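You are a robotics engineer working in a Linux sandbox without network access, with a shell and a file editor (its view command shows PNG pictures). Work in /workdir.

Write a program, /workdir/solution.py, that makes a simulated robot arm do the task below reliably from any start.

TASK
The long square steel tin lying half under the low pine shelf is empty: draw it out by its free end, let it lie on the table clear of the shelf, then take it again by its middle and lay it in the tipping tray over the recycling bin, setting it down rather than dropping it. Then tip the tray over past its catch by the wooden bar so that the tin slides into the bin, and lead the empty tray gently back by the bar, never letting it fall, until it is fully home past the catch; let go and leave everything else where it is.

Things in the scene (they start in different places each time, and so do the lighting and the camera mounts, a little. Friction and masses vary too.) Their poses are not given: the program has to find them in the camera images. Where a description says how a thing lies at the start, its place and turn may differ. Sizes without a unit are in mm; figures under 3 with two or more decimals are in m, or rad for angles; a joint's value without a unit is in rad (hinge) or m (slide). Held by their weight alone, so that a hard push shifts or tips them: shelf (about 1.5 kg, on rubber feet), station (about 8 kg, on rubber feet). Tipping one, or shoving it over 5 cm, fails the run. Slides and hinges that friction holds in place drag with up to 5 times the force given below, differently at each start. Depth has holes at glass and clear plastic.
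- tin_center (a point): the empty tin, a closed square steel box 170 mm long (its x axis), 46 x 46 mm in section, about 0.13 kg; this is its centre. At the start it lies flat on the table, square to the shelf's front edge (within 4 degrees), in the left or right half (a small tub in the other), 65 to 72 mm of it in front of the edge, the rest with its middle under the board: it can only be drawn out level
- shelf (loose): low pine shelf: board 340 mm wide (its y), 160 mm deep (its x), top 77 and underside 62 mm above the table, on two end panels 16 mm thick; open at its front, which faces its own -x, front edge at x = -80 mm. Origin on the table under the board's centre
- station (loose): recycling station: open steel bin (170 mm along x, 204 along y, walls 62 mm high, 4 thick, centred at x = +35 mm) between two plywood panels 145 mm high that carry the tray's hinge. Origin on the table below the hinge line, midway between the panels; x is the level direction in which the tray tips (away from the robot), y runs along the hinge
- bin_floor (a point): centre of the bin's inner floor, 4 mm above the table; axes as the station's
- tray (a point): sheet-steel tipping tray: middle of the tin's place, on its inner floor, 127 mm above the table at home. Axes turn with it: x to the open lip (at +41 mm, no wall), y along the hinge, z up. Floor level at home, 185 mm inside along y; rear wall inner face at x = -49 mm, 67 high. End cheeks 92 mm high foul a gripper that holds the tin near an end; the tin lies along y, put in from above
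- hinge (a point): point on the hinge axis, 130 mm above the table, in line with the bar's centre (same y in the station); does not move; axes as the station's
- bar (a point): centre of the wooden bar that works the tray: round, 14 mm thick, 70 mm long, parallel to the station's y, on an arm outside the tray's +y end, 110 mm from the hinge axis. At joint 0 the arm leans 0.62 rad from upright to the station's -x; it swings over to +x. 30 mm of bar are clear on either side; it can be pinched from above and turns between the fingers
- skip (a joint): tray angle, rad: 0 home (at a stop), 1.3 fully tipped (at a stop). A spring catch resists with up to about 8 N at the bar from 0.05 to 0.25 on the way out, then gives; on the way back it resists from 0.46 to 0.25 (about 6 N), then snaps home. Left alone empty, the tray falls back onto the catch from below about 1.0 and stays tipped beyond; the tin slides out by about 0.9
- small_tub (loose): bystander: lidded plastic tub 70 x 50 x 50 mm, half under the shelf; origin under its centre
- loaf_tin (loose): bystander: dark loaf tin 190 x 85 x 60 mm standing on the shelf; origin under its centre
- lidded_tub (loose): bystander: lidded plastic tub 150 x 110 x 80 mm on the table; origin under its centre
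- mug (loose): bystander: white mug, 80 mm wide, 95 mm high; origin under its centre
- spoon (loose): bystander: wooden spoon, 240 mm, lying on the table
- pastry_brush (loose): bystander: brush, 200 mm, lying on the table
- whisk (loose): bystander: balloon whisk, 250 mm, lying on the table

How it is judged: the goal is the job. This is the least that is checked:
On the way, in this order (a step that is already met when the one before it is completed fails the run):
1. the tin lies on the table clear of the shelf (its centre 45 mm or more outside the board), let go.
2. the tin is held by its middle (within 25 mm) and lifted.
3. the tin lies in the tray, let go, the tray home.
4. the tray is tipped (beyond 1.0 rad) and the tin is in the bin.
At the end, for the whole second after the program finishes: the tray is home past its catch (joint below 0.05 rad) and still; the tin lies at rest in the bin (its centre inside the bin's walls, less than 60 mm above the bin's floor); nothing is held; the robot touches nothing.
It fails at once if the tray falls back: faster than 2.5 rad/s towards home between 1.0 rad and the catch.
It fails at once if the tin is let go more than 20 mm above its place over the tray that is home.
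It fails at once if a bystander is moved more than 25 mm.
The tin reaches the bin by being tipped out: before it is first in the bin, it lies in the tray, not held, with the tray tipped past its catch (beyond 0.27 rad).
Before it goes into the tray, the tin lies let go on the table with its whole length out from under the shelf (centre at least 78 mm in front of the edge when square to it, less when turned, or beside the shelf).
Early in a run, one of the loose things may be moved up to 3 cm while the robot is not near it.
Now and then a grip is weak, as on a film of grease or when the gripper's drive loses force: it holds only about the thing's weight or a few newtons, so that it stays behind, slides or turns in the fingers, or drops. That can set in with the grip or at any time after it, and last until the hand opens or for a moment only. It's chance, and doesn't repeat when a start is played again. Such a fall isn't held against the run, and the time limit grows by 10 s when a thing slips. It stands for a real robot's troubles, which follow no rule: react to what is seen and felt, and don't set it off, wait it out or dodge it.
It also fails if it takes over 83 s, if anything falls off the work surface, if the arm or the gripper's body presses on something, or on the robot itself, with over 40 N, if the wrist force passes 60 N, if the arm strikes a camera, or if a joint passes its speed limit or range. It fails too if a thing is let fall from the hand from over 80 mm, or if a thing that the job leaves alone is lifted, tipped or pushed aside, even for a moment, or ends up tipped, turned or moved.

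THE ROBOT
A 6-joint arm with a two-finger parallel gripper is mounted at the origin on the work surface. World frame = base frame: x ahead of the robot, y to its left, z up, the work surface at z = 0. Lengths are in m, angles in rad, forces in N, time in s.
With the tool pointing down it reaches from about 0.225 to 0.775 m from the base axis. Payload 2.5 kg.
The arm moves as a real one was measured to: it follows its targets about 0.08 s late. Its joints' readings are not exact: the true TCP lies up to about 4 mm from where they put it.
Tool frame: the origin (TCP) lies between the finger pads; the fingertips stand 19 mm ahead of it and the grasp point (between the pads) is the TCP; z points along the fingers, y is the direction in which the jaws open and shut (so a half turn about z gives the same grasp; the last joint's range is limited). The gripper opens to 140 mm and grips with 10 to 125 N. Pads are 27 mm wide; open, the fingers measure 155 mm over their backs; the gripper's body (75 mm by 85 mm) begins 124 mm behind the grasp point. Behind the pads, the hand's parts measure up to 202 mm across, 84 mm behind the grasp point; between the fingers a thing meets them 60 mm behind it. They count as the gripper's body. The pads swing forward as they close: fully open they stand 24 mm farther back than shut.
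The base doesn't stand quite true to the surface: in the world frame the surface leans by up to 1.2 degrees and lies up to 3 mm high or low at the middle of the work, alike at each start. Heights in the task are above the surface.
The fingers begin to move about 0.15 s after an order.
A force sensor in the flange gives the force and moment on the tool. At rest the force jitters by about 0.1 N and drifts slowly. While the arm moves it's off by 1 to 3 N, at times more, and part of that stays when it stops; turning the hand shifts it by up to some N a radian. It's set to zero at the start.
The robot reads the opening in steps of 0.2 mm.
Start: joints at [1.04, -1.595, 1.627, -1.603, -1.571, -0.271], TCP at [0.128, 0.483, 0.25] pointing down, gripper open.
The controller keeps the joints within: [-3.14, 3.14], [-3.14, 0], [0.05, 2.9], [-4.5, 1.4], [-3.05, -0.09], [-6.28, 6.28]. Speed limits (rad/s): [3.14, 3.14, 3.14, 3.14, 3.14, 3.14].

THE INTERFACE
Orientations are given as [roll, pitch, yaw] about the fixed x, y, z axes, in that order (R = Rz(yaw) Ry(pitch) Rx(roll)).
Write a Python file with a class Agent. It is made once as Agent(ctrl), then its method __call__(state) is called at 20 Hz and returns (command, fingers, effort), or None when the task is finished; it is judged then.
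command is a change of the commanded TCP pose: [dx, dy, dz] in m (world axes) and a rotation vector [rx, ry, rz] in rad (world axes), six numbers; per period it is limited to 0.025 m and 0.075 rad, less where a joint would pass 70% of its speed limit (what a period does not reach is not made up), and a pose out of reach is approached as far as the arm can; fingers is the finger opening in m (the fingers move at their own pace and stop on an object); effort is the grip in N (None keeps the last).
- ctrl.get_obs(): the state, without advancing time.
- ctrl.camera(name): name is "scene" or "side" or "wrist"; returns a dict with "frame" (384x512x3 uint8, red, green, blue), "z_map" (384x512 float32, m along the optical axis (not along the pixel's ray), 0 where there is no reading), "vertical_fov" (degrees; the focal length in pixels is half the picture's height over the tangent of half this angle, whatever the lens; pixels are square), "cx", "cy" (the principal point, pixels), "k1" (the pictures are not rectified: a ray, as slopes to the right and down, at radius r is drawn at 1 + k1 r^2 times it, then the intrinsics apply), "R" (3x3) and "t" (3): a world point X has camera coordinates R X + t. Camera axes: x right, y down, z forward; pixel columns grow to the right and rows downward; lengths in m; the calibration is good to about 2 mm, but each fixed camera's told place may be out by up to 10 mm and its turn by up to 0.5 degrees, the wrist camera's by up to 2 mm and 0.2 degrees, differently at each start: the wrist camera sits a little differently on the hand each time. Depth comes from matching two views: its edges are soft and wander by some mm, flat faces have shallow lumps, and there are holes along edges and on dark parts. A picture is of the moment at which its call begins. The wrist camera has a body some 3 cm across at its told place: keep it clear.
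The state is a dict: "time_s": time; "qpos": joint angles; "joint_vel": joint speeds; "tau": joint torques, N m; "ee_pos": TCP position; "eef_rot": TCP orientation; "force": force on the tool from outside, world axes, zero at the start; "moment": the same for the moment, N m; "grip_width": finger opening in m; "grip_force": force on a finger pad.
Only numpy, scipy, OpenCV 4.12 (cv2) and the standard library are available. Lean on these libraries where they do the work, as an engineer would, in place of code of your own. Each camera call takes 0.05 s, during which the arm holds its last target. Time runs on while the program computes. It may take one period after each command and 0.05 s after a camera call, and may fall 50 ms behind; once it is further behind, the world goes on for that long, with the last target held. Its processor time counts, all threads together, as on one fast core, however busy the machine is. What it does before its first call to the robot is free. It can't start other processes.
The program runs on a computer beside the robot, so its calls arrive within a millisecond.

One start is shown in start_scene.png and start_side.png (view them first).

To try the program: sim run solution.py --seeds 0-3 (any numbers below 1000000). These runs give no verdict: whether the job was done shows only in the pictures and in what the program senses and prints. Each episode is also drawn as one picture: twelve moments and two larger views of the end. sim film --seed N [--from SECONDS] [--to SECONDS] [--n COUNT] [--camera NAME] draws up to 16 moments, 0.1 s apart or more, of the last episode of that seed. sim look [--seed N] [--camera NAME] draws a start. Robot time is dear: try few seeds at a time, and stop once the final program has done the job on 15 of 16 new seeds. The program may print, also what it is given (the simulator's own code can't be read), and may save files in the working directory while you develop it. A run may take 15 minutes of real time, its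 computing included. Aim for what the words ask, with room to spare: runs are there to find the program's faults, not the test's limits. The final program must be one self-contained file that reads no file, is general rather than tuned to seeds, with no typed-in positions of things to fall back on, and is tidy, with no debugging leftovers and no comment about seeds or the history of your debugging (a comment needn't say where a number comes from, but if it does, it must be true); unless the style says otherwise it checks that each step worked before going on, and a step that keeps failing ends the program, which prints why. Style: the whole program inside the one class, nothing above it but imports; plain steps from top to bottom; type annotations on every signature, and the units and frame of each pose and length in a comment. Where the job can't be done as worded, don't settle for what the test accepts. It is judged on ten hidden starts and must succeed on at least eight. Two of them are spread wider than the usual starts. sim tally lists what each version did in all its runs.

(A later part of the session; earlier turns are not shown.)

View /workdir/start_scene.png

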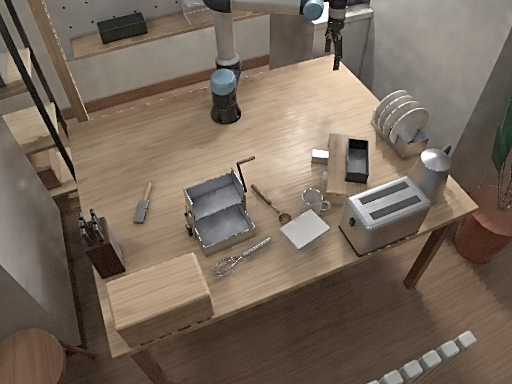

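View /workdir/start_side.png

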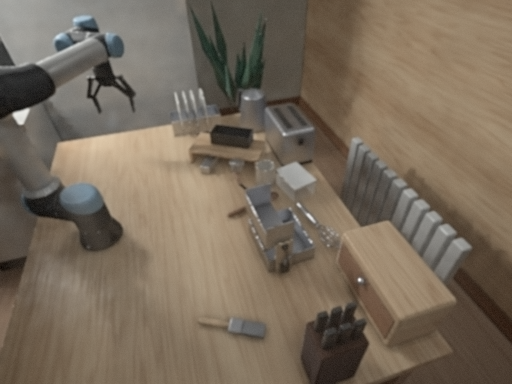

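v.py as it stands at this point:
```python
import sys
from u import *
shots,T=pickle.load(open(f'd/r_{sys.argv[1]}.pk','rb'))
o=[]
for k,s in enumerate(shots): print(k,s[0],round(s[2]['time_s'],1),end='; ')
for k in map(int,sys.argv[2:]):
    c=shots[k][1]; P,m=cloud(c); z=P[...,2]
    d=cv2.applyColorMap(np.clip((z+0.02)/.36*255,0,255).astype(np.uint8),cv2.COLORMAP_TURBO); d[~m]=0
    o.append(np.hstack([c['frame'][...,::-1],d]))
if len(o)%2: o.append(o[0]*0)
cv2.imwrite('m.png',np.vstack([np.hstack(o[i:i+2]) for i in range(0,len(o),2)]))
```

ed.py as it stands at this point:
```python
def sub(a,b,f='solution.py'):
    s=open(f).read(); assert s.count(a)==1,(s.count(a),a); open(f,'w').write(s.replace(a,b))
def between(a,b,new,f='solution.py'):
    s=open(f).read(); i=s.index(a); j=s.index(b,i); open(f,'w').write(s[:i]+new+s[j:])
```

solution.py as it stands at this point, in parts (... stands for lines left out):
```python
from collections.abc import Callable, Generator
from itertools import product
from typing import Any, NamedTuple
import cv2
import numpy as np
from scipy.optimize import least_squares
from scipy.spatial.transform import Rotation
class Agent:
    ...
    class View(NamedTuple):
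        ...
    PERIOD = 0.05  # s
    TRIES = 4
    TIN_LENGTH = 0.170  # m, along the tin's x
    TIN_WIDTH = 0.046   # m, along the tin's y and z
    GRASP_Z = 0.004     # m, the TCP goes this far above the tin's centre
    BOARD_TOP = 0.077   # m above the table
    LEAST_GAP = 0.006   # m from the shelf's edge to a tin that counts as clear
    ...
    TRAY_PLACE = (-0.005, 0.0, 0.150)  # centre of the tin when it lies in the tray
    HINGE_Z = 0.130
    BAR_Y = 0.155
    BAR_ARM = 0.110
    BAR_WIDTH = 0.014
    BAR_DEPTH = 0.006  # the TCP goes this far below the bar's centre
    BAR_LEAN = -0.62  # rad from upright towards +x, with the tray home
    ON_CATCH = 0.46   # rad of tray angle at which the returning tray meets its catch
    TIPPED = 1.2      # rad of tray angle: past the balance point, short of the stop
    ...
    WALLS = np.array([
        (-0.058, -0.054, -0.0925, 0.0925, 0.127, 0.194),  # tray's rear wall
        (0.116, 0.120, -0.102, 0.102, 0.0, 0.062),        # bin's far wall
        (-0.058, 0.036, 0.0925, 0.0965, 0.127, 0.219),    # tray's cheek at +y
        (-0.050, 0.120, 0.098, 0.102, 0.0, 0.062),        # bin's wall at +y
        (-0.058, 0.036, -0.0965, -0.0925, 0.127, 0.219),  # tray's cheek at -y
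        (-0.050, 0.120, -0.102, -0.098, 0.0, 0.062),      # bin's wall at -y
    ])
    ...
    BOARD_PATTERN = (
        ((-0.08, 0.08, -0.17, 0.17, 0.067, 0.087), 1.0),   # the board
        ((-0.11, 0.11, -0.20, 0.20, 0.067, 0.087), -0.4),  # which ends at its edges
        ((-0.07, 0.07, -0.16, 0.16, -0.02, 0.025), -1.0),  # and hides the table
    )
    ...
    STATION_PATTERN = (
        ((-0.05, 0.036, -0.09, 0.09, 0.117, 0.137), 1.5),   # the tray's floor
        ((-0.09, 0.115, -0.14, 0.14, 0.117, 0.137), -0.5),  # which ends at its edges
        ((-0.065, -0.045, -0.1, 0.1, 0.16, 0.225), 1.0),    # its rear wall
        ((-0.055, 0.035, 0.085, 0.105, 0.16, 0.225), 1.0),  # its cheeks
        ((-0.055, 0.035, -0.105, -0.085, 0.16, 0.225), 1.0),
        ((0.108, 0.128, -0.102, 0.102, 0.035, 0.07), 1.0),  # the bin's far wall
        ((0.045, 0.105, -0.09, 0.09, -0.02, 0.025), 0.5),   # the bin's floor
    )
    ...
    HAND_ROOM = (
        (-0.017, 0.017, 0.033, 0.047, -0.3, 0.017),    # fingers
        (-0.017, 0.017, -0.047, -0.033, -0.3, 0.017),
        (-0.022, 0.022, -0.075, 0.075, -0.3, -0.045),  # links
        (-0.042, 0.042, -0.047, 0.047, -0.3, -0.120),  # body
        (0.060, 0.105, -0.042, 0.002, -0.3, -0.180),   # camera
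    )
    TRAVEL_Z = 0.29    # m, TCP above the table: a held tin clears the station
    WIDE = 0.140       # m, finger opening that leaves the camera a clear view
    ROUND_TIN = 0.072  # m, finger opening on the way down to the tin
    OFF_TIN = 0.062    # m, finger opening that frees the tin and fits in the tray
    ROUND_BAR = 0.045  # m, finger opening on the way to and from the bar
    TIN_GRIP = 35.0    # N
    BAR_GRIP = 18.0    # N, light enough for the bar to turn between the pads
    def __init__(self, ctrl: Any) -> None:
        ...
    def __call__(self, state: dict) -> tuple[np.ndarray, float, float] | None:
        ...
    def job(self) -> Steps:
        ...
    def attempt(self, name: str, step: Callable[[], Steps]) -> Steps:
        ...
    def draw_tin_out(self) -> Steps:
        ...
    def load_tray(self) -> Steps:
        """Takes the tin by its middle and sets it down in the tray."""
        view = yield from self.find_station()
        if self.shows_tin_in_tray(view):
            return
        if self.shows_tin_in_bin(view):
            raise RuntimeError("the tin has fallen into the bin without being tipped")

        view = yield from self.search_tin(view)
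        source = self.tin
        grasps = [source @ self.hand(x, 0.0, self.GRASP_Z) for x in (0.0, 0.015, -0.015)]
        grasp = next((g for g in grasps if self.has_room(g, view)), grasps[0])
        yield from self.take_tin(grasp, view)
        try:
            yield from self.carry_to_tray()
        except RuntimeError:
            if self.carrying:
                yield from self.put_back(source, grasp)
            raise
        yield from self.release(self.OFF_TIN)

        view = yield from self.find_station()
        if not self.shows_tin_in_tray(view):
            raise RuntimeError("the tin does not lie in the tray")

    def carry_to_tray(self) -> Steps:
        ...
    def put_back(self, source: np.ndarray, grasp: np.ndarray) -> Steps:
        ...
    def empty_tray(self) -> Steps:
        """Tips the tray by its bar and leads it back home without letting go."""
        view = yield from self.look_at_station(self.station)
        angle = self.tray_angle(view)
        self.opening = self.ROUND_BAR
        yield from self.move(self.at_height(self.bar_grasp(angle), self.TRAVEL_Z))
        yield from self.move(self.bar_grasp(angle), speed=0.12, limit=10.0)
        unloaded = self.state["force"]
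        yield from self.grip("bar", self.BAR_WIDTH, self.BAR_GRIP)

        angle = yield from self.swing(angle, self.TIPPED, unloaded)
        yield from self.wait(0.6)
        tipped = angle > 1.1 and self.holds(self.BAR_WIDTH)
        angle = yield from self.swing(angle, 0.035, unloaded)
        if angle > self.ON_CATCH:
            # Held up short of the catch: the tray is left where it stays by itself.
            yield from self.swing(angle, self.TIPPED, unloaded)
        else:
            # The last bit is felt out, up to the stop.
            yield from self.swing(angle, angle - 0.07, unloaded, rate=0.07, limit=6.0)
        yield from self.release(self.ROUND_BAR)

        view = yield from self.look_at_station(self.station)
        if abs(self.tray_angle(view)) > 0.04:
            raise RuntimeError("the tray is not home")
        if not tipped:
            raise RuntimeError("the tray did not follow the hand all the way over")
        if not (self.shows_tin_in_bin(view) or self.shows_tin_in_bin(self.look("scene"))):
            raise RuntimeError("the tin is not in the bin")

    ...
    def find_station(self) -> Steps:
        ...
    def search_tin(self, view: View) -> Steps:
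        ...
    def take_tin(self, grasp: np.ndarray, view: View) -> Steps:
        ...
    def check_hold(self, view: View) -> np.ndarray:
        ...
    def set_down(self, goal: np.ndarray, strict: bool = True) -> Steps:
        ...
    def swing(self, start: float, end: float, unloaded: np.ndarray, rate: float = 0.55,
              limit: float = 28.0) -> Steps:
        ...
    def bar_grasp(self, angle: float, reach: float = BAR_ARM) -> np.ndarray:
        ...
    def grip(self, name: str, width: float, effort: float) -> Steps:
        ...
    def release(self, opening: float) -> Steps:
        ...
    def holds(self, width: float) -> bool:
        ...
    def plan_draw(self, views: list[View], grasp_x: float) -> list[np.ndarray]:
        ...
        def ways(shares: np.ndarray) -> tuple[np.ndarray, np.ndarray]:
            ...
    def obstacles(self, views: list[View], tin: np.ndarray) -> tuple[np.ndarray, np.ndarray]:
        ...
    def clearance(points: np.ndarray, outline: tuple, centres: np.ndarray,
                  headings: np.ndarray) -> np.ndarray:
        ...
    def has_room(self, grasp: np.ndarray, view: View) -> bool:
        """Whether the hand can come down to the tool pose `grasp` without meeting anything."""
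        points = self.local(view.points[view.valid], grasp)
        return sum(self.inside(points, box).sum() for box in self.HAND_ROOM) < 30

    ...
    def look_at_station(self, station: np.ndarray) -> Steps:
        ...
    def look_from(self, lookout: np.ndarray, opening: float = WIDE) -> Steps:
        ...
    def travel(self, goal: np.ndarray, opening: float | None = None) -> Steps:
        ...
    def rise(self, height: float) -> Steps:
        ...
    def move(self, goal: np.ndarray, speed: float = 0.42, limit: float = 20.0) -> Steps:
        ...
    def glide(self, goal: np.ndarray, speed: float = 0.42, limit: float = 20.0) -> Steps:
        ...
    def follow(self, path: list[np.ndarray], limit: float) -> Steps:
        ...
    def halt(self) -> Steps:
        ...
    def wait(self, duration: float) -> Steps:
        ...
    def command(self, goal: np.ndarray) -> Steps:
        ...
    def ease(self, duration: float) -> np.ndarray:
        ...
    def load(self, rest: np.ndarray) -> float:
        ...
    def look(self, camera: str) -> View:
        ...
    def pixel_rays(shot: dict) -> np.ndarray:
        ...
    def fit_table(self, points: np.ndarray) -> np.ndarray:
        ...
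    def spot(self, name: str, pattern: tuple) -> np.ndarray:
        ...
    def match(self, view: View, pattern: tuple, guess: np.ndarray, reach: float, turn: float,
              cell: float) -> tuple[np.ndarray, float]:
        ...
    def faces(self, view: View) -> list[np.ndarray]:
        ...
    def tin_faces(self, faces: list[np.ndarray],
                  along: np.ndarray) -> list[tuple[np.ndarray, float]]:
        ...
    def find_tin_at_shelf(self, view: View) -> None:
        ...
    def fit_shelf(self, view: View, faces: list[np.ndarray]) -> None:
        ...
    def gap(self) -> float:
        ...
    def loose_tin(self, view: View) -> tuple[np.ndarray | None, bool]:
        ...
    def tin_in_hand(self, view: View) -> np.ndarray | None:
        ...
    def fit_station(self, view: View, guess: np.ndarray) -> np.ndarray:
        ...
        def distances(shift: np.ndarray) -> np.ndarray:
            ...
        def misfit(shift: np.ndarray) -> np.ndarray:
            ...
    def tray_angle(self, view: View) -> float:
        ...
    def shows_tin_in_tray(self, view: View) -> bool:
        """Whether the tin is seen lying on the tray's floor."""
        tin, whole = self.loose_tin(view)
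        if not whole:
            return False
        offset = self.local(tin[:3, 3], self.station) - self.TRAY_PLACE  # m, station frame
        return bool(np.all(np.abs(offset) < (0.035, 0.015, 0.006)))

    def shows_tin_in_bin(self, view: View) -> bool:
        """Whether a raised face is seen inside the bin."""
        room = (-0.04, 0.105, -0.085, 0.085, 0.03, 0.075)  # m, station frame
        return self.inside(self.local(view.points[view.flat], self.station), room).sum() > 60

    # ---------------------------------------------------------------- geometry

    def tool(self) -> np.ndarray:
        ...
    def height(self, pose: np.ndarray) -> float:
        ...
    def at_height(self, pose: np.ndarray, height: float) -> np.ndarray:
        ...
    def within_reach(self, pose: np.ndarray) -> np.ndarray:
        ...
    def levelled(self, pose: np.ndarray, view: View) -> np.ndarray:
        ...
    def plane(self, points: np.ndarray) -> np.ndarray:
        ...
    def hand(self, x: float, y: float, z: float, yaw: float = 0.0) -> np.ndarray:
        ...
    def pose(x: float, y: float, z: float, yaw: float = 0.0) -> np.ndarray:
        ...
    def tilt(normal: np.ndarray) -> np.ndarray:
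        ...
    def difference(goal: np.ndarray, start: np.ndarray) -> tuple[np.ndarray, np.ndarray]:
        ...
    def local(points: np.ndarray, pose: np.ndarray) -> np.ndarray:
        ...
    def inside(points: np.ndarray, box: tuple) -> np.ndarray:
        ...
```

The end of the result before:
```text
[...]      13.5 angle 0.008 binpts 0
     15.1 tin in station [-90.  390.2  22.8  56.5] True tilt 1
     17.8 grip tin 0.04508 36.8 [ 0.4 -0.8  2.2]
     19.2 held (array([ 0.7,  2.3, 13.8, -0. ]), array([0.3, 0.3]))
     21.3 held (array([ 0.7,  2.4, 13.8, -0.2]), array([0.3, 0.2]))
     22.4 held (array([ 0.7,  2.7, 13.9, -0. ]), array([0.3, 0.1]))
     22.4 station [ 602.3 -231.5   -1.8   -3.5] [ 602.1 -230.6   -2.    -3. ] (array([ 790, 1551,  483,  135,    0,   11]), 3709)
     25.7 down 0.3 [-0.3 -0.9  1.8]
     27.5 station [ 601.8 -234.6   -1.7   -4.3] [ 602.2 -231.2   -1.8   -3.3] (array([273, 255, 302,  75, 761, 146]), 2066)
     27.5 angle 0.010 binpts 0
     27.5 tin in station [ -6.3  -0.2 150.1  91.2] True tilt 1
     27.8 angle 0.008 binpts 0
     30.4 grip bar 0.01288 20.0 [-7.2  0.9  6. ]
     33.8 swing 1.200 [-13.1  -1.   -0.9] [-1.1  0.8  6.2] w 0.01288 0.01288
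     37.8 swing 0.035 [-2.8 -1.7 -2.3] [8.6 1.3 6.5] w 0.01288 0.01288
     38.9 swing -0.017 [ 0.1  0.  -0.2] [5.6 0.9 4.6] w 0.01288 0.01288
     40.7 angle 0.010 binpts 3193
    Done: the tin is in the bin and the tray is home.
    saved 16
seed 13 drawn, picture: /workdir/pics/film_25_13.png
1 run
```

```bash
cd /workdir; sim film --seed 10 --from 21.8 --to 29 --n 12 --camera scene; python3 v.py 14 10 11
```

View /workdir/pics/film_23_10.png

```text
picture: /workdir/pics/part_2_10.png
0 scene 0.0; 1 wrist 2.5; 2 wrist 4.2; 3 wrist 11.9; 4 scene 11.9; 5 wrist 13.7; 6 wrist 15.3; 7 wrist 19.4; 8 wrist 21.6; 9 wrist 23.6; 10 wrist 24.6; 11 wrist 26.6; 12 wrist 31.1; 13 wrist 33.1; 14 wrist 37.5; 15 wrist 39.5;
```

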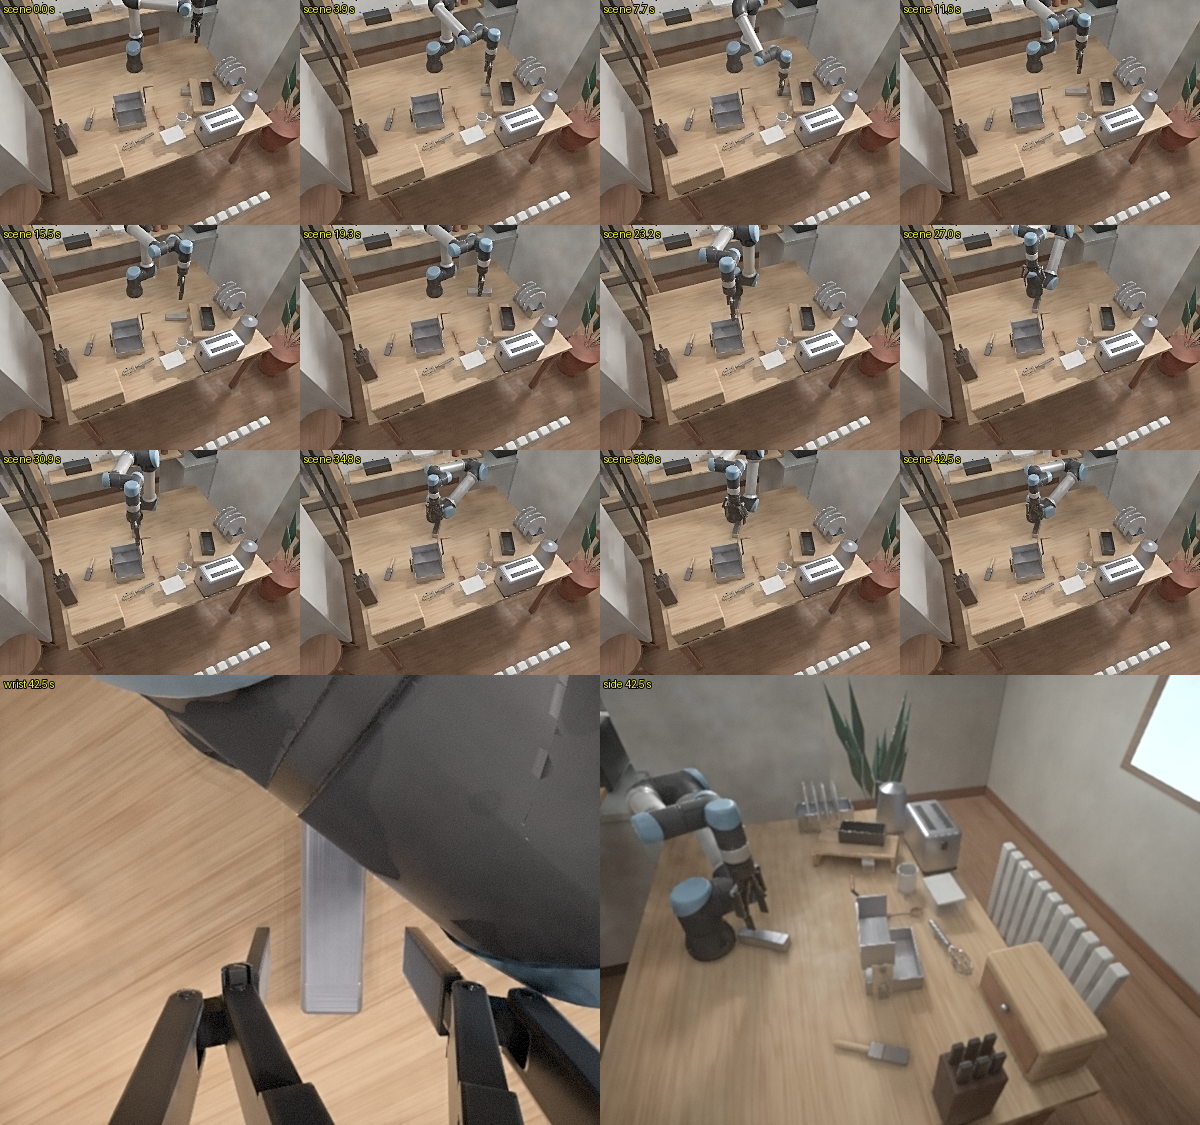

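```bash
cd /workdir; python3 - <<'E'
from ed import *
between('        source = self.tin\n','        try:\n            yield from self.carry_to_tray()','''        for yaw, x in product((0.0, np.pi), (0.0, 0.015, -0.015)):  # rad and m, tin frame
            source = self.tin @ self.pose(0.0, 0.0, 0.0, yaw)
            grasp = source @ self.hand(x, 0.0, self.GRASP_Z)
            if self.has_room(grasp, view):
                break
        yield from self.take_tin(grasp, view)
''')
sub('''        points = self.local(view.points[view.valid], grasp)
        return sum(''','''        camera = grasp @ self.pose(0.085, -0.02, -0.2)  # its place in the tool frame, m
        if min(np.hypot(*grasp[:2, 3]), np.hypot(*camera[:2, 3])) < 0.225:  # m from the base
            return False
        points = self.local(view.points[view.valid], grasp)
        return sum(''')
sub('''        if not (self.shows_tin_in_bin(view) or self.shows_tin_in_bin(self.look("scene"))):
            raise RuntimeError("the tin is not in the bin")
''','''        if not self.shows_tin_in_bin(view, self.station):
            # The scene camera sees under the tray, but places things only roughly.
            view = self.look("scene")
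            station, _ = self.match(view, self.STATION_PATTERN, self.station, 0.06, 0.1, 0.006)
            if not self.shows_tin_in_bin(view, station):
                raise RuntimeError("the tin is not in the bin")
''')
sub('if self.shows_tin_in_bin(view):','if self.shows_tin_in_bin(view, self.station):')
sub('''    def shows_tin_in_bin(self, view: View) -> bool:
        """Whether a raised face is seen inside the bin."""''','''    def shows_tin_in_bin(self, view: View, station: np.ndarray) -> bool:
        """Whether a raised face is seen inside the bin of a station at that pose."""''')
sub("self.local(view.points[view.flat], self.station), room)","self.local(view.points[view.flat], station), room)")
E
cat -n solution.py; awk 'length>100{print FILENAME": "FNR}' solution.py
```

```text
     1	from collections.abc import Callable, Generator
     2	from itertools import product
     3	from typing import Any, NamedTuple
     4	
     5	import cv2
     6	import numpy as np
     7	from scipy.optimize import least_squares
     8	from scipy.spatial.transform import Rotation
     9	
    10	
    11	class Agent:
    12	    """Draws the tin from under the shelf, lays it in the tray and tips it into the bin.
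    13	
    14	    Units are m, rad, N and s throughout. A pose is a 4x4 matrix that takes a thing's own
    15	    frame to the world frame, unless its comment names another. The frames are:
    16	      table    z up from the surface, origin under the robot's base
    17	      shelf    origin on the table at the middle of the front edge, x into the shelf
    18	      station  origin on the table below the hinge line, x the way the tray tips
    19	      tin      origin at its centre, x along it, z out of its upper face
    20	      tool     origin at the TCP, z along the fingers, y the way the jaws open
    21	
    22	    The steps are generators that yield one command per period. A step that finds
    23	    something wrong raises RuntimeError and is tried again from a fresh look.
    24	    """
    25	
    26	    Steps = Generator[tuple[np.ndarray, float, float], None, Any]
    27	
    28	    class View(NamedTuple):
    29	        """One depth picture, without the robot's own hand."""
    30	
    31	        table: np.ndarray   # pose of the table as this picture shows it
    32	        eye: np.ndarray     # camera position, m, world frame
    33	        points: np.ndarray  # rows x columns x 3, m, world frame
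    34	        valid: np.ndarray   # pixels with a reading
    35	        flat: np.ndarray    # pixels on a surface that faces up
    36	        solid: np.ndarray   # pixels with a reading that is not smeared across an edge
    37	
    38	    PERIOD = 0.05  # s
    39	    TRIES = 4
    40	
    41	    TIN_LENGTH = 0.170  # m, along the tin's x
    42	    TIN_WIDTH = 0.046   # m, along the tin's y and z
    43	    GRASP_Z = 0.004     # m, the TCP goes this far above the tin's centre
    44	    BOARD_TOP = 0.077   # m above the table
    45	    LEAST_GAP = 0.006   # m from the shelf's edge to a tin that counts as clear
    46	
    47	    # Station frame, m.
    48	    TRAY_PLACE = (-0.005, 0.0, 0.150)  # centre of the tin when it lies in the tray
    49	    HINGE_Z = 0.130
    50	    BAR_Y = 0.155
    51	    BAR_ARM = 0.110
    52	    BAR_WIDTH = 0.014
    53	    BAR_DEPTH = 0.006  # the TCP goes this far below the bar's centre
    54	    BAR_LEAN = -0.62  # rad from upright towards +x, with the tray home
    55	    ON_CATCH = 0.46   # rad of tray angle at which the returning tray meets its catch
    56	    TIPPED = 1.2      # rad of tray angle: past the balance point, short of the stop
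    57	
    58	    # Boxes are (x from, x to, y from, y to, z from, z to), m.
    59	    # Walls of the station with the tray home, station frame. A held tin hides the last two.
    60	    WALLS = np.array([
    61	        (-0.058, -0.054, -0.0925, 0.0925, 0.127, 0.194),  # tray's rear wall
    62	        (0.116, 0.120, -0.102, 0.102, 0.0, 0.062),        # bin's far wall
    63	        (-0.058, 0.036, 0.0925, 0.0965, 0.127, 0.219),    # tray's cheek at +y
    64	        (-0.050, 0.120, 0.098, 0.102, 0.0, 0.062),        # bin's wall at +y
    65	        (-0.058, 0.036, -0.0965, -0.0925, 0.127, 0.219),  # tray's cheek at -y
    66	        (-0.050, 0.120, -0.102, -0.098, 0.0, 0.062),      # bin's wall at -y
    67	    ])
    68	    # In a pattern, surfaces seen inside a box count for or against a pose, by the box's weight.
    69	    # The shelf's board, in a frame like the shelf's but with its origin under the board's centre.
    70	    BOARD_PATTERN = (
    71	        ((-0.08, 0.08, -0.17, 0.17, 0.067, 0.087), 1.0),   # the board
    72	        ((-0.11, 0.11, -0.20, 0.20, 0.067, 0.087), -0.4),  # which ends at its edges
    73	        ((-0.07, 0.07, -0.16, 0.16, -0.02, 0.025), -1.0),  # and hides the table
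    74	    )
    75	    # The station with the tray home, station frame.
    76	    STATION_PATTERN = (
    77	        ((-0.05, 0.036, -0.09, 0.09, 0.117, 0.137), 1.5),   # the tray's floor
    78	        ((-0.09, 0.115, -0.14, 0.14, 0.117, 0.137), -0.5),  # which ends at its edges
    79	        ((-0.065, -0.045, -0.1, 0.1, 0.16, 0.225), 1.0),    # its rear wall
    80	        ((-0.055, 0.035, 0.085, 0.105, 0.16, 0.225), 1.0),  # its cheeks
    81	        ((-0.055, 0.035, -0.105, -0.085, 0.16, 0.225), 1.0),
    82	        ((0.108, 0.128, -0.102, 0.102, 0.035, 0.07), 1.0),  # the bin's far wall
    83	        ((0.045, 0.105, -0.09, 0.09, -0.02, 0.025), 0.5),   # the bin's floor
    84	    )
    85	    # Room that the hand sweeps on its way down to the tin, tool frame.
    86	    HAND_ROOM = (
    87	        (-0.017, 0.017, 0.033, 0.047, -0.3, 0.017),    # fingers
    88	        (-0.017, 0.017, -0.047, -0.033, -0.3, 0.017),
    89	        (-0.022, 0.022, -0.075, 0.075, -0.3, -0.045),  # links
    90	        (-0.042, 0.042, -0.047, 0.047, -0.3, -0.120),  # body
    91	        (0.060, 0.105, -0.042, 0.002, -0.3, -0.180),   # camera
    92	    )
    93	
    94	    TRAVEL_Z = 0.29    # m, TCP above the table: a held tin clears the station
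    95	    WIDE = 0.140       # m, finger opening that leaves the camera a clear view
    96	    ROUND_TIN = 0.072  # m, finger opening on the way down to the tin
    97	    OFF_TIN = 0.062    # m, finger opening that frees the tin and fits in the tray
    98	    ROUND_BAR = 0.045  # m, finger opening on the way to and from the bar
    99	    TIN_GRIP = 35.0    # N
   100	    BAR_GRIP = 18.0    # N, light enough for the bar to turn between the pads
   101	
   102	    def __init__(self, ctrl: Any) -> None:
   103	        self.ctrl = ctrl
   104	        self.state: dict = ctrl.get_obs()
   105	        self.target = self.tool()  # commanded pose of the tool
   106	        self.opening = self.WIDE   # m, commanded
   107	        self.effort = self.TIN_GRIP
   108	        self.carrying = False
   109	        self.rays: dict[str, np.ndarray] = {}
   110	        self.table = np.eye(4)  # pose of the table in the latest wrist picture
   111	        self.shelf: np.ndarray | None = None    # pose
   112	        self.station: np.ndarray | None = None  # pose
   113	        self.tin: np.ndarray | None = None      # pose where the tin was last seen or felt
   114	        self.steps = self.job()
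   115	
   116	    def __call__(self, state: dict) -> tuple[np.ndarray, float, float] | None:
   117	        self.state = state
   118	        return next(self.steps, None)
   119	
   120	    # ---------------------------------------------------------------- the job
   121	
   122	    def job(self) -> Steps:
   123	        """Runs the steps in order; one that keeps failing ends the program."""
   124	        for name, step in (
   125	            ("draw the tin out", self.draw_tin_out),
   126	            ("lay the tin in the tray", self.load_tray),
   127	            ("tip the tray and lead it home", self.empty_tray),
   128	        ):
   129	            if not (yield from self.attempt(name, step)):
   130	                print(f"Stopped: could not {name} in {self.TRIES} tries.")
   131	                return
   132	        print("Done: the tin is in the bin and the tray is home.")
   133	
   134	    def attempt(self, name: str, step: Callable[[], Steps]) -> Steps:
   135	        """Tries a step until it works, and returns whether it did."""
   136	        for _ in range(self.TRIES):
   137	            try:
   138	                yield from step()
   139	                return True
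   140	            except RuntimeError as trouble:
   141	                print(f"{self.state['time_s']:.1f} s, trying to {name}: {trouble}")
   142	                yield from self.release(max(self.opening, self.OFF_TIN))
   143	        return False
   144	
   145	    def draw_tin_out(self) -> Steps:
   146	        """Pulls the tin level by its free end until all of it lies in front of the shelf."""
   147	        board = self.spot("shelf", self.BOARD_PATTERN)
   148	        if board[:2, 0] @ board[:2, 3] < 0:  # the open front is the long side facing the robot
   149	            board = board @ self.pose(0.0, 0.0, 0.0, np.pi)
   150	        self.shelf = board @ self.pose(-0.08, 0.0, 0.0)
   151	        overview = yield from self.look_from(self.shelf @ self.hand(-0.12, 0.0, 0.35))
   152	        self.find_tin_at_shelf(overview)
   153	        if self.gap() >= self.LEAST_GAP + 0.004:
   154	            return
   155	        grasp_x = 0.022 - self.TIN_LENGTH / 2  # m, tin frame
   156	        view = yield from self.look_from(self.tin @ self.hand(grasp_x, 0.0, 0.15), 0.12)
   157	        self.find_tin_at_shelf(view)
   158	
   159	        # On a tin that lies far in, the pads still keep clear of the board.
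   160	        grasp_x = min(grasp_x, self.TIN_LENGTH / 2 + self.gap() - 0.03)
   161	        grasp = self.hand(grasp_x, 0.0, self.GRASP_Z)  # pose of the tool, tin frame
   162	        path = self.plan_draw([overview, view], grasp_x)
   163	        yield from self.take_tin(self.tin @ grasp, view)
   164	
   165	        # Raised by 2 mm, the tin is not pressed on the table while it is drawn.
   166	        raised = self.pose(0.0, 0.0, 0.002) @ grasp  # pose of the tool, tin frame
   167	        yield from self.move(self.tin @ raised)
   168	        yield from self.follow([tin @ raised for tin in path], limit=12.0)
   169	        yield from self.wait(0.15)
   170	        yield from self.set_down(path[-1] @ grasp)
   171	        yield from self.release(self.ROUND_TIN)
   172	
   173	        x, y, _ = self.local(path[-1][:3, 3], self.shelf)  # m, shelf frame
   174	        view = yield from self.look_from(self.shelf @ self.hand(x + 0.01, y, self.TRAVEL_Z))
   175	        self.find_tin_at_shelf(view)
   176	        if self.gap() < self.LEAST_GAP:
   177	            raise RuntimeError("the tin is still partly under the shelf")
   178	
   179	    def load_tray(self) -> Steps:
   180	        """Takes the tin by its middle and sets it down in the tray."""
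   181	        view = yield from self.find_station()
   182	        if self.shows_tin_in_tray(view):
   183	            return
   184	        if self.shows_tin_in_bin(view, self.station):
   185	            raise RuntimeError("the tin has fallen into the bin without being tipped")
   186	
   187	        view = yield from self.search_tin(view)
   188	        for yaw, x in product((0.0, np.pi), (0.0, 0.015, -0.015)):  # rad and m, tin frame
   189	            source = self.tin @ self.pose(0.0, 0.0, 0.0, yaw)
   190	            grasp = source @ self.hand(x, 0.0, self.GRASP_Z)
   191	            if self.has_room(grasp, view):
   192	                break
   193	        yield from self.take_tin(grasp, view)
   194	        try:
   195	            yield from self.carry_to_tray()
   196	        except RuntimeError:
   197	            if self.carrying:
   198	                yield from self.put_back(source, grasp)
   199	            raise
   200	        yield from self.release(self.OFF_TIN)
   201	
   202	        view = yield from self.find_station()
   203	        if not self.shows_tin_in_tray(view):
   204	            raise RuntimeError("the tin does not lie in the tray")
   205	
   206	    def carry_to_tray(self) -> Steps:
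   207	        """Lifts the held tin, brings it in from behind the tray and lowers it to the floor."""
   208	        # The way leads over the open table and the rear wall, never over the bin.
   209	        behind = self.within_reach(self.station @ self.hand(-0.18, 0.0, self.TRAVEL_Z, np.pi / 2))
   210	        for stop in (self.at_height(self.target, self.TRAVEL_Z), behind):
   211	            yield from self.move(stop, speed=0.33)
   212	            self.check_hold(self.look("wrist"))
   213	            if self.state["grip_force"] < self.TIN_GRIP / 3:
   214	                raise RuntimeError("the grip has gone weak")
   215	        over = self.station @ self.hand(self.TRAY_PLACE[0], 0.0, self.TRAVEL_Z, np.pi / 2)
   216	        yield from self.move(over, speed=0.33)
   217	
   218	        # One picture shows both the tin and the tray, so the camera's errors cancel.
   219	        view = self.look("wrist")
   220	        held = self.check_hold(view)
   221	        self.station = self.fit_station(view, self.station)
   222	        place = self.station @ self.pose(*self.TRAY_PLACE, np.pi / 2)
   223	        yield from self.move(place @ self.pose(0.0, 0.0, 0.11) @ np.linalg.inv(held))
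   224	        yield from self.set_down(place @ np.linalg.inv(held))
   225	
   226	    def put_back(self, source: np.ndarray, grasp: np.ndarray) -> Steps:
   227	        """Returns the held tin to the pose `source`, where the tool took it at pose `grasp`."""
   228	        yield from self.rise(self.TRAVEL_Z)
   229	        yield from self.move(self.at_height(grasp, self.TRAVEL_Z), speed=0.35)
   230	        held = self.tin_in_hand(self.look("wrist"))
   231	        if held is not None:
   232	            grasp = source @ np.linalg.inv(held)
   233	        yield from self.move(self.at_height(grasp, 0.15), speed=0.25)
   234	        yield from self.set_down(grasp, strict=False)
   235	
   236	    def empty_tray(self) -> Steps:
   237	        """Tips the tray by its bar and leads it back home without letting go."""
   238	        view = yield from self.look_at_station(self.station)
   239	        angle = self.tray_angle(view)
   240	        self.opening = self.ROUND_BAR
   241	        yield from self.move(self.at_height(self.bar_grasp(angle), self.TRAVEL_Z))
   242	        yield from self.move(self.bar_grasp(angle), speed=0.12, limit=10.0)
   243	        unloaded = self.state["force"]
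   244	        yield from self.grip("bar", self.BAR_WIDTH, self.BAR_GRIP)
   245	
   246	        angle = yield from self.swing(angle, self.TIPPED, unloaded)
   247	        yield from self.wait(0.6)
   248	        tipped = angle > 1.1 and self.holds(self.BAR_WIDTH)
   249	        angle = yield from self.swing(angle, 0.035, unloaded)
   250	        if angle > self.ON_CATCH:
   251	            # Held up short of the catch: the tray is left where it stays by itself.
   252	            yield from self.swing(angle, self.TIPPED, unloaded)
   253	        else:
   254	            # The last bit is felt out, up to the stop.
   255	            yield from self.swing(angle, angle - 0.07, unloaded, rate=0.07, limit=6.0)
   256	        yield from self.release(self.ROUND_BAR)
   257	
   258	        view = yield from self.look_at_station(self.station)
   259	        if abs(self.tray_angle(view)) > 0.04:
   260	            raise RuntimeError("the tray is not home")
   261	        if not tipped:
   262	            raise RuntimeError("the tray did not follow the hand all the way over")
   263	        if not self.shows_tin_in_bin(view, self.station):
< truncated lines 264-666 >
...(2 * middle, 2 * middle), np.uint8)
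   667	                grid[cells[:, 0], cells[:, 1]] = 1
   668	                sums[heights] = cv2.integral(grid)
   669	            scores = 0.0
   670	            for box, weight in pattern:
   671	                firsts = [middle - span + round(edge / cell) for edge in box[:4]]
   672	                x0, x1, y0, y1 = (slice(first, first + 2 * span + 1) for first in firsts)
   673	                total = sums[box[4:]]
   674	                scores += weight * (total[x1, y1] - total[x0, y1] - total[x1, y0] + total[x0, y0])
   675	            if scores.max() > best_score:
   676	                x, y = (np.array(np.unravel_index(scores.argmax(), scores.shape)) - span) * cell
   677	                best, best_score = frame @ turned @ self.pose(x, y, 0.0), scores.max()
   678	        return best, best_score * cell**2
   679	
   680	    def faces(self, view: View) -> list[np.ndarray]:
   681	        """The plane faces that look up from above the table, as points, m, world frame."""
   682	        raised = view.flat & (self.local(view.points, view.table)[..., 2] > 0.025)
   683	        count, labels, stats, _ = cv2.connectedComponentsWithStats(raised.astype(np.uint8))
   684	        faces = []
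   685	        for label in range(1, count):
   686	            if stats[label, cv2.CC_STAT_AREA] < 250:
   687	                continue
   688	            core = labels == label
   689	            plane = self.plane(view.points[core])
   690	            # The rim of a face never counts as flat, so it is taken back in.
   691	            grown = cv2.dilate(core.astype(np.uint8), np.ones((9, 9), np.uint8)) > 0
   692	            points = view.points[grown & view.valid]
   693	            points = points[np.abs(self.local(points, plane)[:, 2]) < 0.003]
   694	            if len(points) >= 250:
   695	                faces.append(points)
   696	        return faces
   697	
   698	    def tin_faces(self, faces: list[np.ndarray],
   699	                  along: np.ndarray) -> list[tuple[np.ndarray, float]]:
   700	        """Faces as wide as the tin, each as (pose of the box under it, its length in m).
   701	
   702	        The poses' x axes point the way of the direction `along` (world frame).
   703	        """
   704	        found = []
   705	        for points in faces:
   706	            plane = self.plane(points)
   707	            flat = self.local(points, plane)[:, :2].astype(np.float32)
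   708	            centre, sides, degrees = cv2.minAreaRect(flat * 1000)
   709	            sides = np.array(sides) / 1000  # m
   710	            ways = [plane @ self.pose(centre[0] / 1000, centre[1] / 1000, -self.TIN_WIDTH / 2,
   711	                                      np.radians(degrees + 90 * k)) for k in range(4)]
   712	            # A short stub may be wider than it is long, so only `along` tells which way it runs.
   713	            allowed = [k for k in range(4) if sides[k % 2] == sides.max() or sides.max() < 0.06]
   714	            k = allowed[int(np.argmax([ways[k][:3, 0] @ along for k in allowed]))]
   715	            if abs(sides[1 - k % 2] - self.TIN_WIDTH) < 0.008:
   716	                found.append((ways[k], sides[k % 2]))
   717	        return found
   718	
   719	    def find_tin_at_shelf(self, view: View) -> None:
   720	        """Measures the shelf's front edge and the tin that lies at it."""
   721	        faces = self.faces(view)
   722	        self.fit_shelf(view, faces)
   723	        found, errors = [], []
   724	        for face, length in self.tin_faces(faces, self.shelf[:3, 0]):
   725	            x, y, z = self.local(face[:3, 3], self.shelf)  # m, shelf frame
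   726	            if -0.2 < x < 0.0 and abs(y) < 0.22 and abs(z - self.TIN_WIDTH / 2) < 0.003:
   727	                found.append(face @ self.pose((self.TIN_LENGTH - length) / 2, 0.0, 0.0))
   728	                # The small tub's lid is 4 mm higher and shows less of its length.
   729	                errors.append(abs(z - self.TIN_WIDTH / 2) / 0.002 - length / 0.03)
   730	        if not found:
   731	            raise RuntimeError("the tin is not to be seen at the shelf")
   732	        tin = found[int(np.argmin(errors))]
   733	        self.tin = self.levelled(tin, view) @ self.pose(0.0, 0.0, self.TIN_WIDTH / 2)
   734	
   735	    def fit_shelf(self, view: View, faces: list[np.ndarray]) -> None:
   736	        """Moves the shelf's pose onto the front edge of its board."""
   737	        guess = self.levelled(self.shelf, view)
   738	        board = (-0.06, 0.22, -0.23, 0.23, self.BOARD_TOP - 0.004, self.BOARD_TOP + 0.004)
   739	        parts = [self.local(points, guess) for points in faces]  # m, shelf frame
   740	        points = max((p[self.inside(p, board)] for p in parts), key=len, default=())
   741	        if len(points) < 3000:
   742	            raise RuntimeError("the shelf's board is not in view")
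   743	        # Of the lines that touch the board in front, its edge is the nearest to its middle.
   744	        yaws = np.arange(-0.25, 0.25, 0.004)
   745	        depths = points[::3, :2] @ np.array([np.cos(yaws), np.sin(yaws)])
   746	        edges = np.percentile(depths, 0.2, axis=0)
   747	        best = np.argmin(depths.mean(axis=0) - edges)
   748	        turned = self.pose(0.0, 0.0, 0.0, yaws[best])
   749	        # The board's end nearer to the camera is in the picture, the other need not be.
   750	        ends = np.percentile(self.local(points, turned)[:, 1], (0.2, 99.8))
   751	        nearer = np.argmin(np.abs(ends - self.local(view.eye, guess @ turned)[1]))
   752	        middle = ends[nearer] + (0.17, -0.17)[nearer]
   753	        self.shelf = guess @ turned @ self.pose(edges[best], middle, 0.0)
   754	
   755	    def gap(self) -> float:
   756	        """How far the tin lies in front of the shelf's edge, m; negative if it reaches under."""
   757	        tin = np.linalg.inv(self.shelf) @ self.tin  # pose, shelf frame
   758	        return -tin[0, 3] - (abs(tin[0, 0]) * self.TIN_LENGTH + abs(tin[0, 1]) * self.TIN_WIDTH) / 2
   759	
   760	    def loose_tin(self, view: View) -> tuple[np.ndarray | None, bool]:
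   761	        """Pose of as much of the tin as is in view, if any, and whether that is all of it."""
   762	        best, best_length = None, 0.075  # pose, m
   763	        for face, length in self.tin_faces(self.faces(view), self.station[:3, 1]):
   764	            seen = np.linalg.inv(view.table) @ face  # pose, table frame
   765	            # A tin that lies level lies on the table or in the tray.
   766	            resting = min(abs(seen[2, 3] - z) for z in (self.TIN_WIDTH / 2, self.TRAY_PLACE[2]))
   767	            leaning = seen[2, 2] < np.cos(0.05)
   768	            if (resting < 0.008 or leaning) and best_length < length < self.TIN_LENGTH + 0.012:
   769	                best, best_length = face, length
   770	        return best, best_length > self.TIN_LENGTH - 0.012
   771	
   772	    def tin_in_hand(self, view: View) -> np.ndarray | None:
   773	        """Pose of the held tin in the tool frame, from its end that lies under the camera."""
   774	        tool = self.tool()
   775	        for face, length in self.tin_faces(self.faces(view), tool[:3, 0]):
   776	            held = np.linalg.inv(tool) @ face @ self.pose((length - self.TIN_LENGTH) / 2, 0.0, 0.0)
   777	            if length > 0.06 and abs(held[1, 3]) < 0.01 and abs(held[2, 3]) < 0.06:
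   778	                return held
   779	        return None
   780	
   781	    def fit_station(self, view: View, guess: np.ndarray) -> np.ndarray:
   782	        """The station's pose, fitted to its walls near the pose `guess`; the tray must be home."""
   783	        guess = self.levelled(guess, view)
   784	        # Only the face of each wall that is turned to the camera can be seen.
   785	        eye = self.local(view.eye, guess)
   786	        walls = self.WALLS.copy()
   787	        for wall in walls:
   788	            thin = 0 if wall[1] - wall[0] < wall[3] - wall[2] else 2
   789	            wall[thin:thin + 2] = wall[thin + int(eye[thin // 2] > wall[thin])]
   790	
   791	        points = self.local(view.points[view.valid & ~view.flat], guess)  # m, station frame
   792	        margin = (-0.014, 0.014, -0.014, 0.014, 0.022, -0.003)  # m, leaves out floors and rims
   793	        points = points[np.any([self.inside(points, wall + margin) for wall in walls], axis=0)]
   794	        points = points[::max(1, len(points) // 2000)]
   795	
   796	        def distances(shift: np.ndarray) -> np.ndarray:
   797	            """From each point to each wall, m, with the station shifted by (x, y, yaw)."""
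   798	            moved = self.local(points, self.pose(shift[0], shift[1], 0.0, shift[2]))[:, None]
   799	            return np.linalg.norm(moved - np.clip(moved, walls[:, 0::2], walls[:, 1::2]), axis=2)
   800	
   801	        def misfit(shift: np.ndarray) -> np.ndarray:
   802	            return distances(shift).min(axis=1)
   803	
   804	        if len(points) < 200:
   805	            raise RuntimeError("the station is not in view")
   806	        shift = np.zeros(3)  # m, m, rad, station frame
   807	        for scale in (0.004, 0.001):  # m
   808	            shift = least_squares(misfit, shift, loss="cauchy", f_scale=scale,
   809	                                  x_scale=(1, 1, 10), ftol=1e-4, max_nfev=15).x
   810	        seen = (distances(shift) < 0.0025).sum(axis=0)
   811	        self.debug = (shift, seen, len(points))
   812	        if seen[:4].min() < 0.01 * len(points) or np.hypot(*shift[:2]) > 0.011:
   813	            raise RuntimeError("the station's walls are not where they were expected")
   814	        return guess @ self.pose(shift[0], shift[1], 0.0, shift[2])
   815	
   816	    def tray_angle(self, view: View) -> float:
   817	        """The tray's angle, rad, from where the top of the bar is seen."""
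   818	        points = self.local(view.points[view.flat], self.station)  # m, station frame
   819	        points = points[np.abs(points[:, 1] - self.BAR_Y) < 0.02]
   820	        x, z = points[:, 0], points[:, 2] - 0.45 * self.BAR_WIDTH - self.HINGE_Z
   821	        on_bar = (np.abs(np.hypot(x, z) - self.BAR_ARM) < 0.008) & (z > 0.05)
   822	        if on_bar.sum() < 60:
   823	            raise RuntimeError("the bar is not to be seen")
   824	        return float(np.median(np.arctan2(x[on_bar], z[on_bar]))) - self.BAR_LEAN
   825	
   826	    def shows_tin_in_tray(self, view: View) -> bool:
   827	        """Whether the tin is seen lying on the tray's floor."""
   828	        tin, whole = self.loose_tin(view)
   829	        if not whole:
   830	            return False
   831	        offset = self.local(tin[:3, 3], self.station) - self.TRAY_PLACE  # m, station frame
   832	        return bool(np.all(np.abs(offset) < (0.035, 0.015, 0.006)))
   833	
   834	    def shows_tin_in_bin(self, view: View, station: np.ndarray) -> bool:
   835	        """Whether a raised face is seen inside the bin of a station at that pose."""
   836	        room = (-0.04, 0.105, -0.085, 0.085, 0.03, 0.075)  # m, station frame
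   837	        return self.inside(self.local(view.points[view.flat], station), room).sum() > 60
   838	
   839	    # ---------------------------------------------------------------- geometry
   840	
   841	    def tool(self) -> np.ndarray:
   842	        """The tool's measured pose."""
   843	        pose = self.pose(*self.state["ee_pos"])
   844	        pose[:3, :3] = Rotation.from_euler("xyz", self.state["eef_rot"]).as_matrix()
   845	        return pose
   846	
   847	    def height(self, pose: np.ndarray) -> float:
   848	        """Height of a pose above the table, m."""
   849	        return self.local(pose[:3, 3], self.table)[2]
   850	
   851	    def at_height(self, pose: np.ndarray, height: float) -> np.ndarray:
   852	        """The pose moved straight up or down to `height` m above the table."""
   853	        return self.pose(*(self.table[:3, 2] * (height - self.height(pose)))) @ pose
   854	
   855	    def within_reach(self, pose: np.ndarray) -> np.ndarray:
   856	        """The tool pose moved towards or away from the base to where the arm reaches easily."""
   857	        radius = np.hypot(*pose[:2, 3])  # m
   858	        return self.pose(*pose[:2, 3] * (np.clip(radius, 0.27, 0.70) / radius - 1), 0.0) @ pose
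   859	
   860	    def levelled(self, pose: np.ndarray, view: View) -> np.ndarray:
   861	        """The pose set upright on the table of a view, keeping its place and heading."""
   862	        seen = np.linalg.inv(view.table) @ pose
   863	        return view.table @ self.pose(*seen[:2, 3], 0.0, np.arctan2(seen[1, 0], seen[0, 0]))
   864	
   865	    def plane(self, points: np.ndarray) -> np.ndarray:
   866	        """Pose in the middle of points (m, world frame) with z up along their normal."""
   867	        normal = np.linalg.eigh(np.cov(points.T))[1][:, 0]
   868	        return self.pose(*points.mean(axis=0)) @ self.tilt(normal * np.sign(normal[2]))
   869	
   870	    def hand(self, x: float, y: float, z: float, yaw: float = 0.0) -> np.ndarray:
   871	        """Pose of a tool that points down at (x, y, z) m and `yaw` rad in some thing's frame."""
   872	        return self.pose(x, y, z, yaw) @ np.diag([1.0, -1.0, -1.0, 1.0])
   873	
   874	    @staticmethod
   875	    def pose(x: float, y: float, z: float, yaw: float = 0.0) -> np.ndarray:
   876	        """A shift by (x, y, z) m with a turn of `yaw` rad about z, in the frame it is applied to."""
   877	        cos, sin = np.cos(yaw), np.sin(yaw)
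   878	        return np.array([[cos, -sin, 0, x], [sin, cos, 0, y], [0, 0, 1, z], [0, 0, 0, 1]])
   879	
   880	    @staticmethod
   881	    def tilt(normal: np.ndarray) -> np.ndarray:
   882	        """The least turn that brings z onto `normal` (world frame), as a pose."""
   883	        pose = np.eye(4)
   884	        pose[:3, :3] = Rotation.align_vectors(normal, (0, 0, 1))[0].as_matrix()
   885	        return pose
   886	
   887	    @staticmethod
   888	    def difference(goal: np.ndarray, start: np.ndarray) -> tuple[np.ndarray, np.ndarray]:
   889	        """Shift (m) and rotation vector (rad) from one pose to another, world frame."""
   890	        turn = Rotation.from_matrix(goal[:3, :3] @ start[:3, :3].T).as_rotvec()
   891	        return goal[:3, 3] - start[:3, 3], turn
   892	
   893	    @staticmethod
   894	    def local(points: np.ndarray, pose: np.ndarray) -> np.ndarray:
   895	        """Points (m, world frame) in the frame of a pose."""
   896	        return (points - pose[:3, 3]) @ pose[:3, :3]
   897	
   898	    @staticmethod
   899	    def inside(points: np.ndarray, box: tuple) -> np.ndarray:
   900	        """Which points lie in a box; both in m and in the same frame."""
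   901	        return np.all((points > box[0::2]) & (points < box[1::2]), axis=-1)
solution.py: 294
solution.py: 424
solution.py: 441
solution.py: 462
solution.py: 491
solution.py: 876
```

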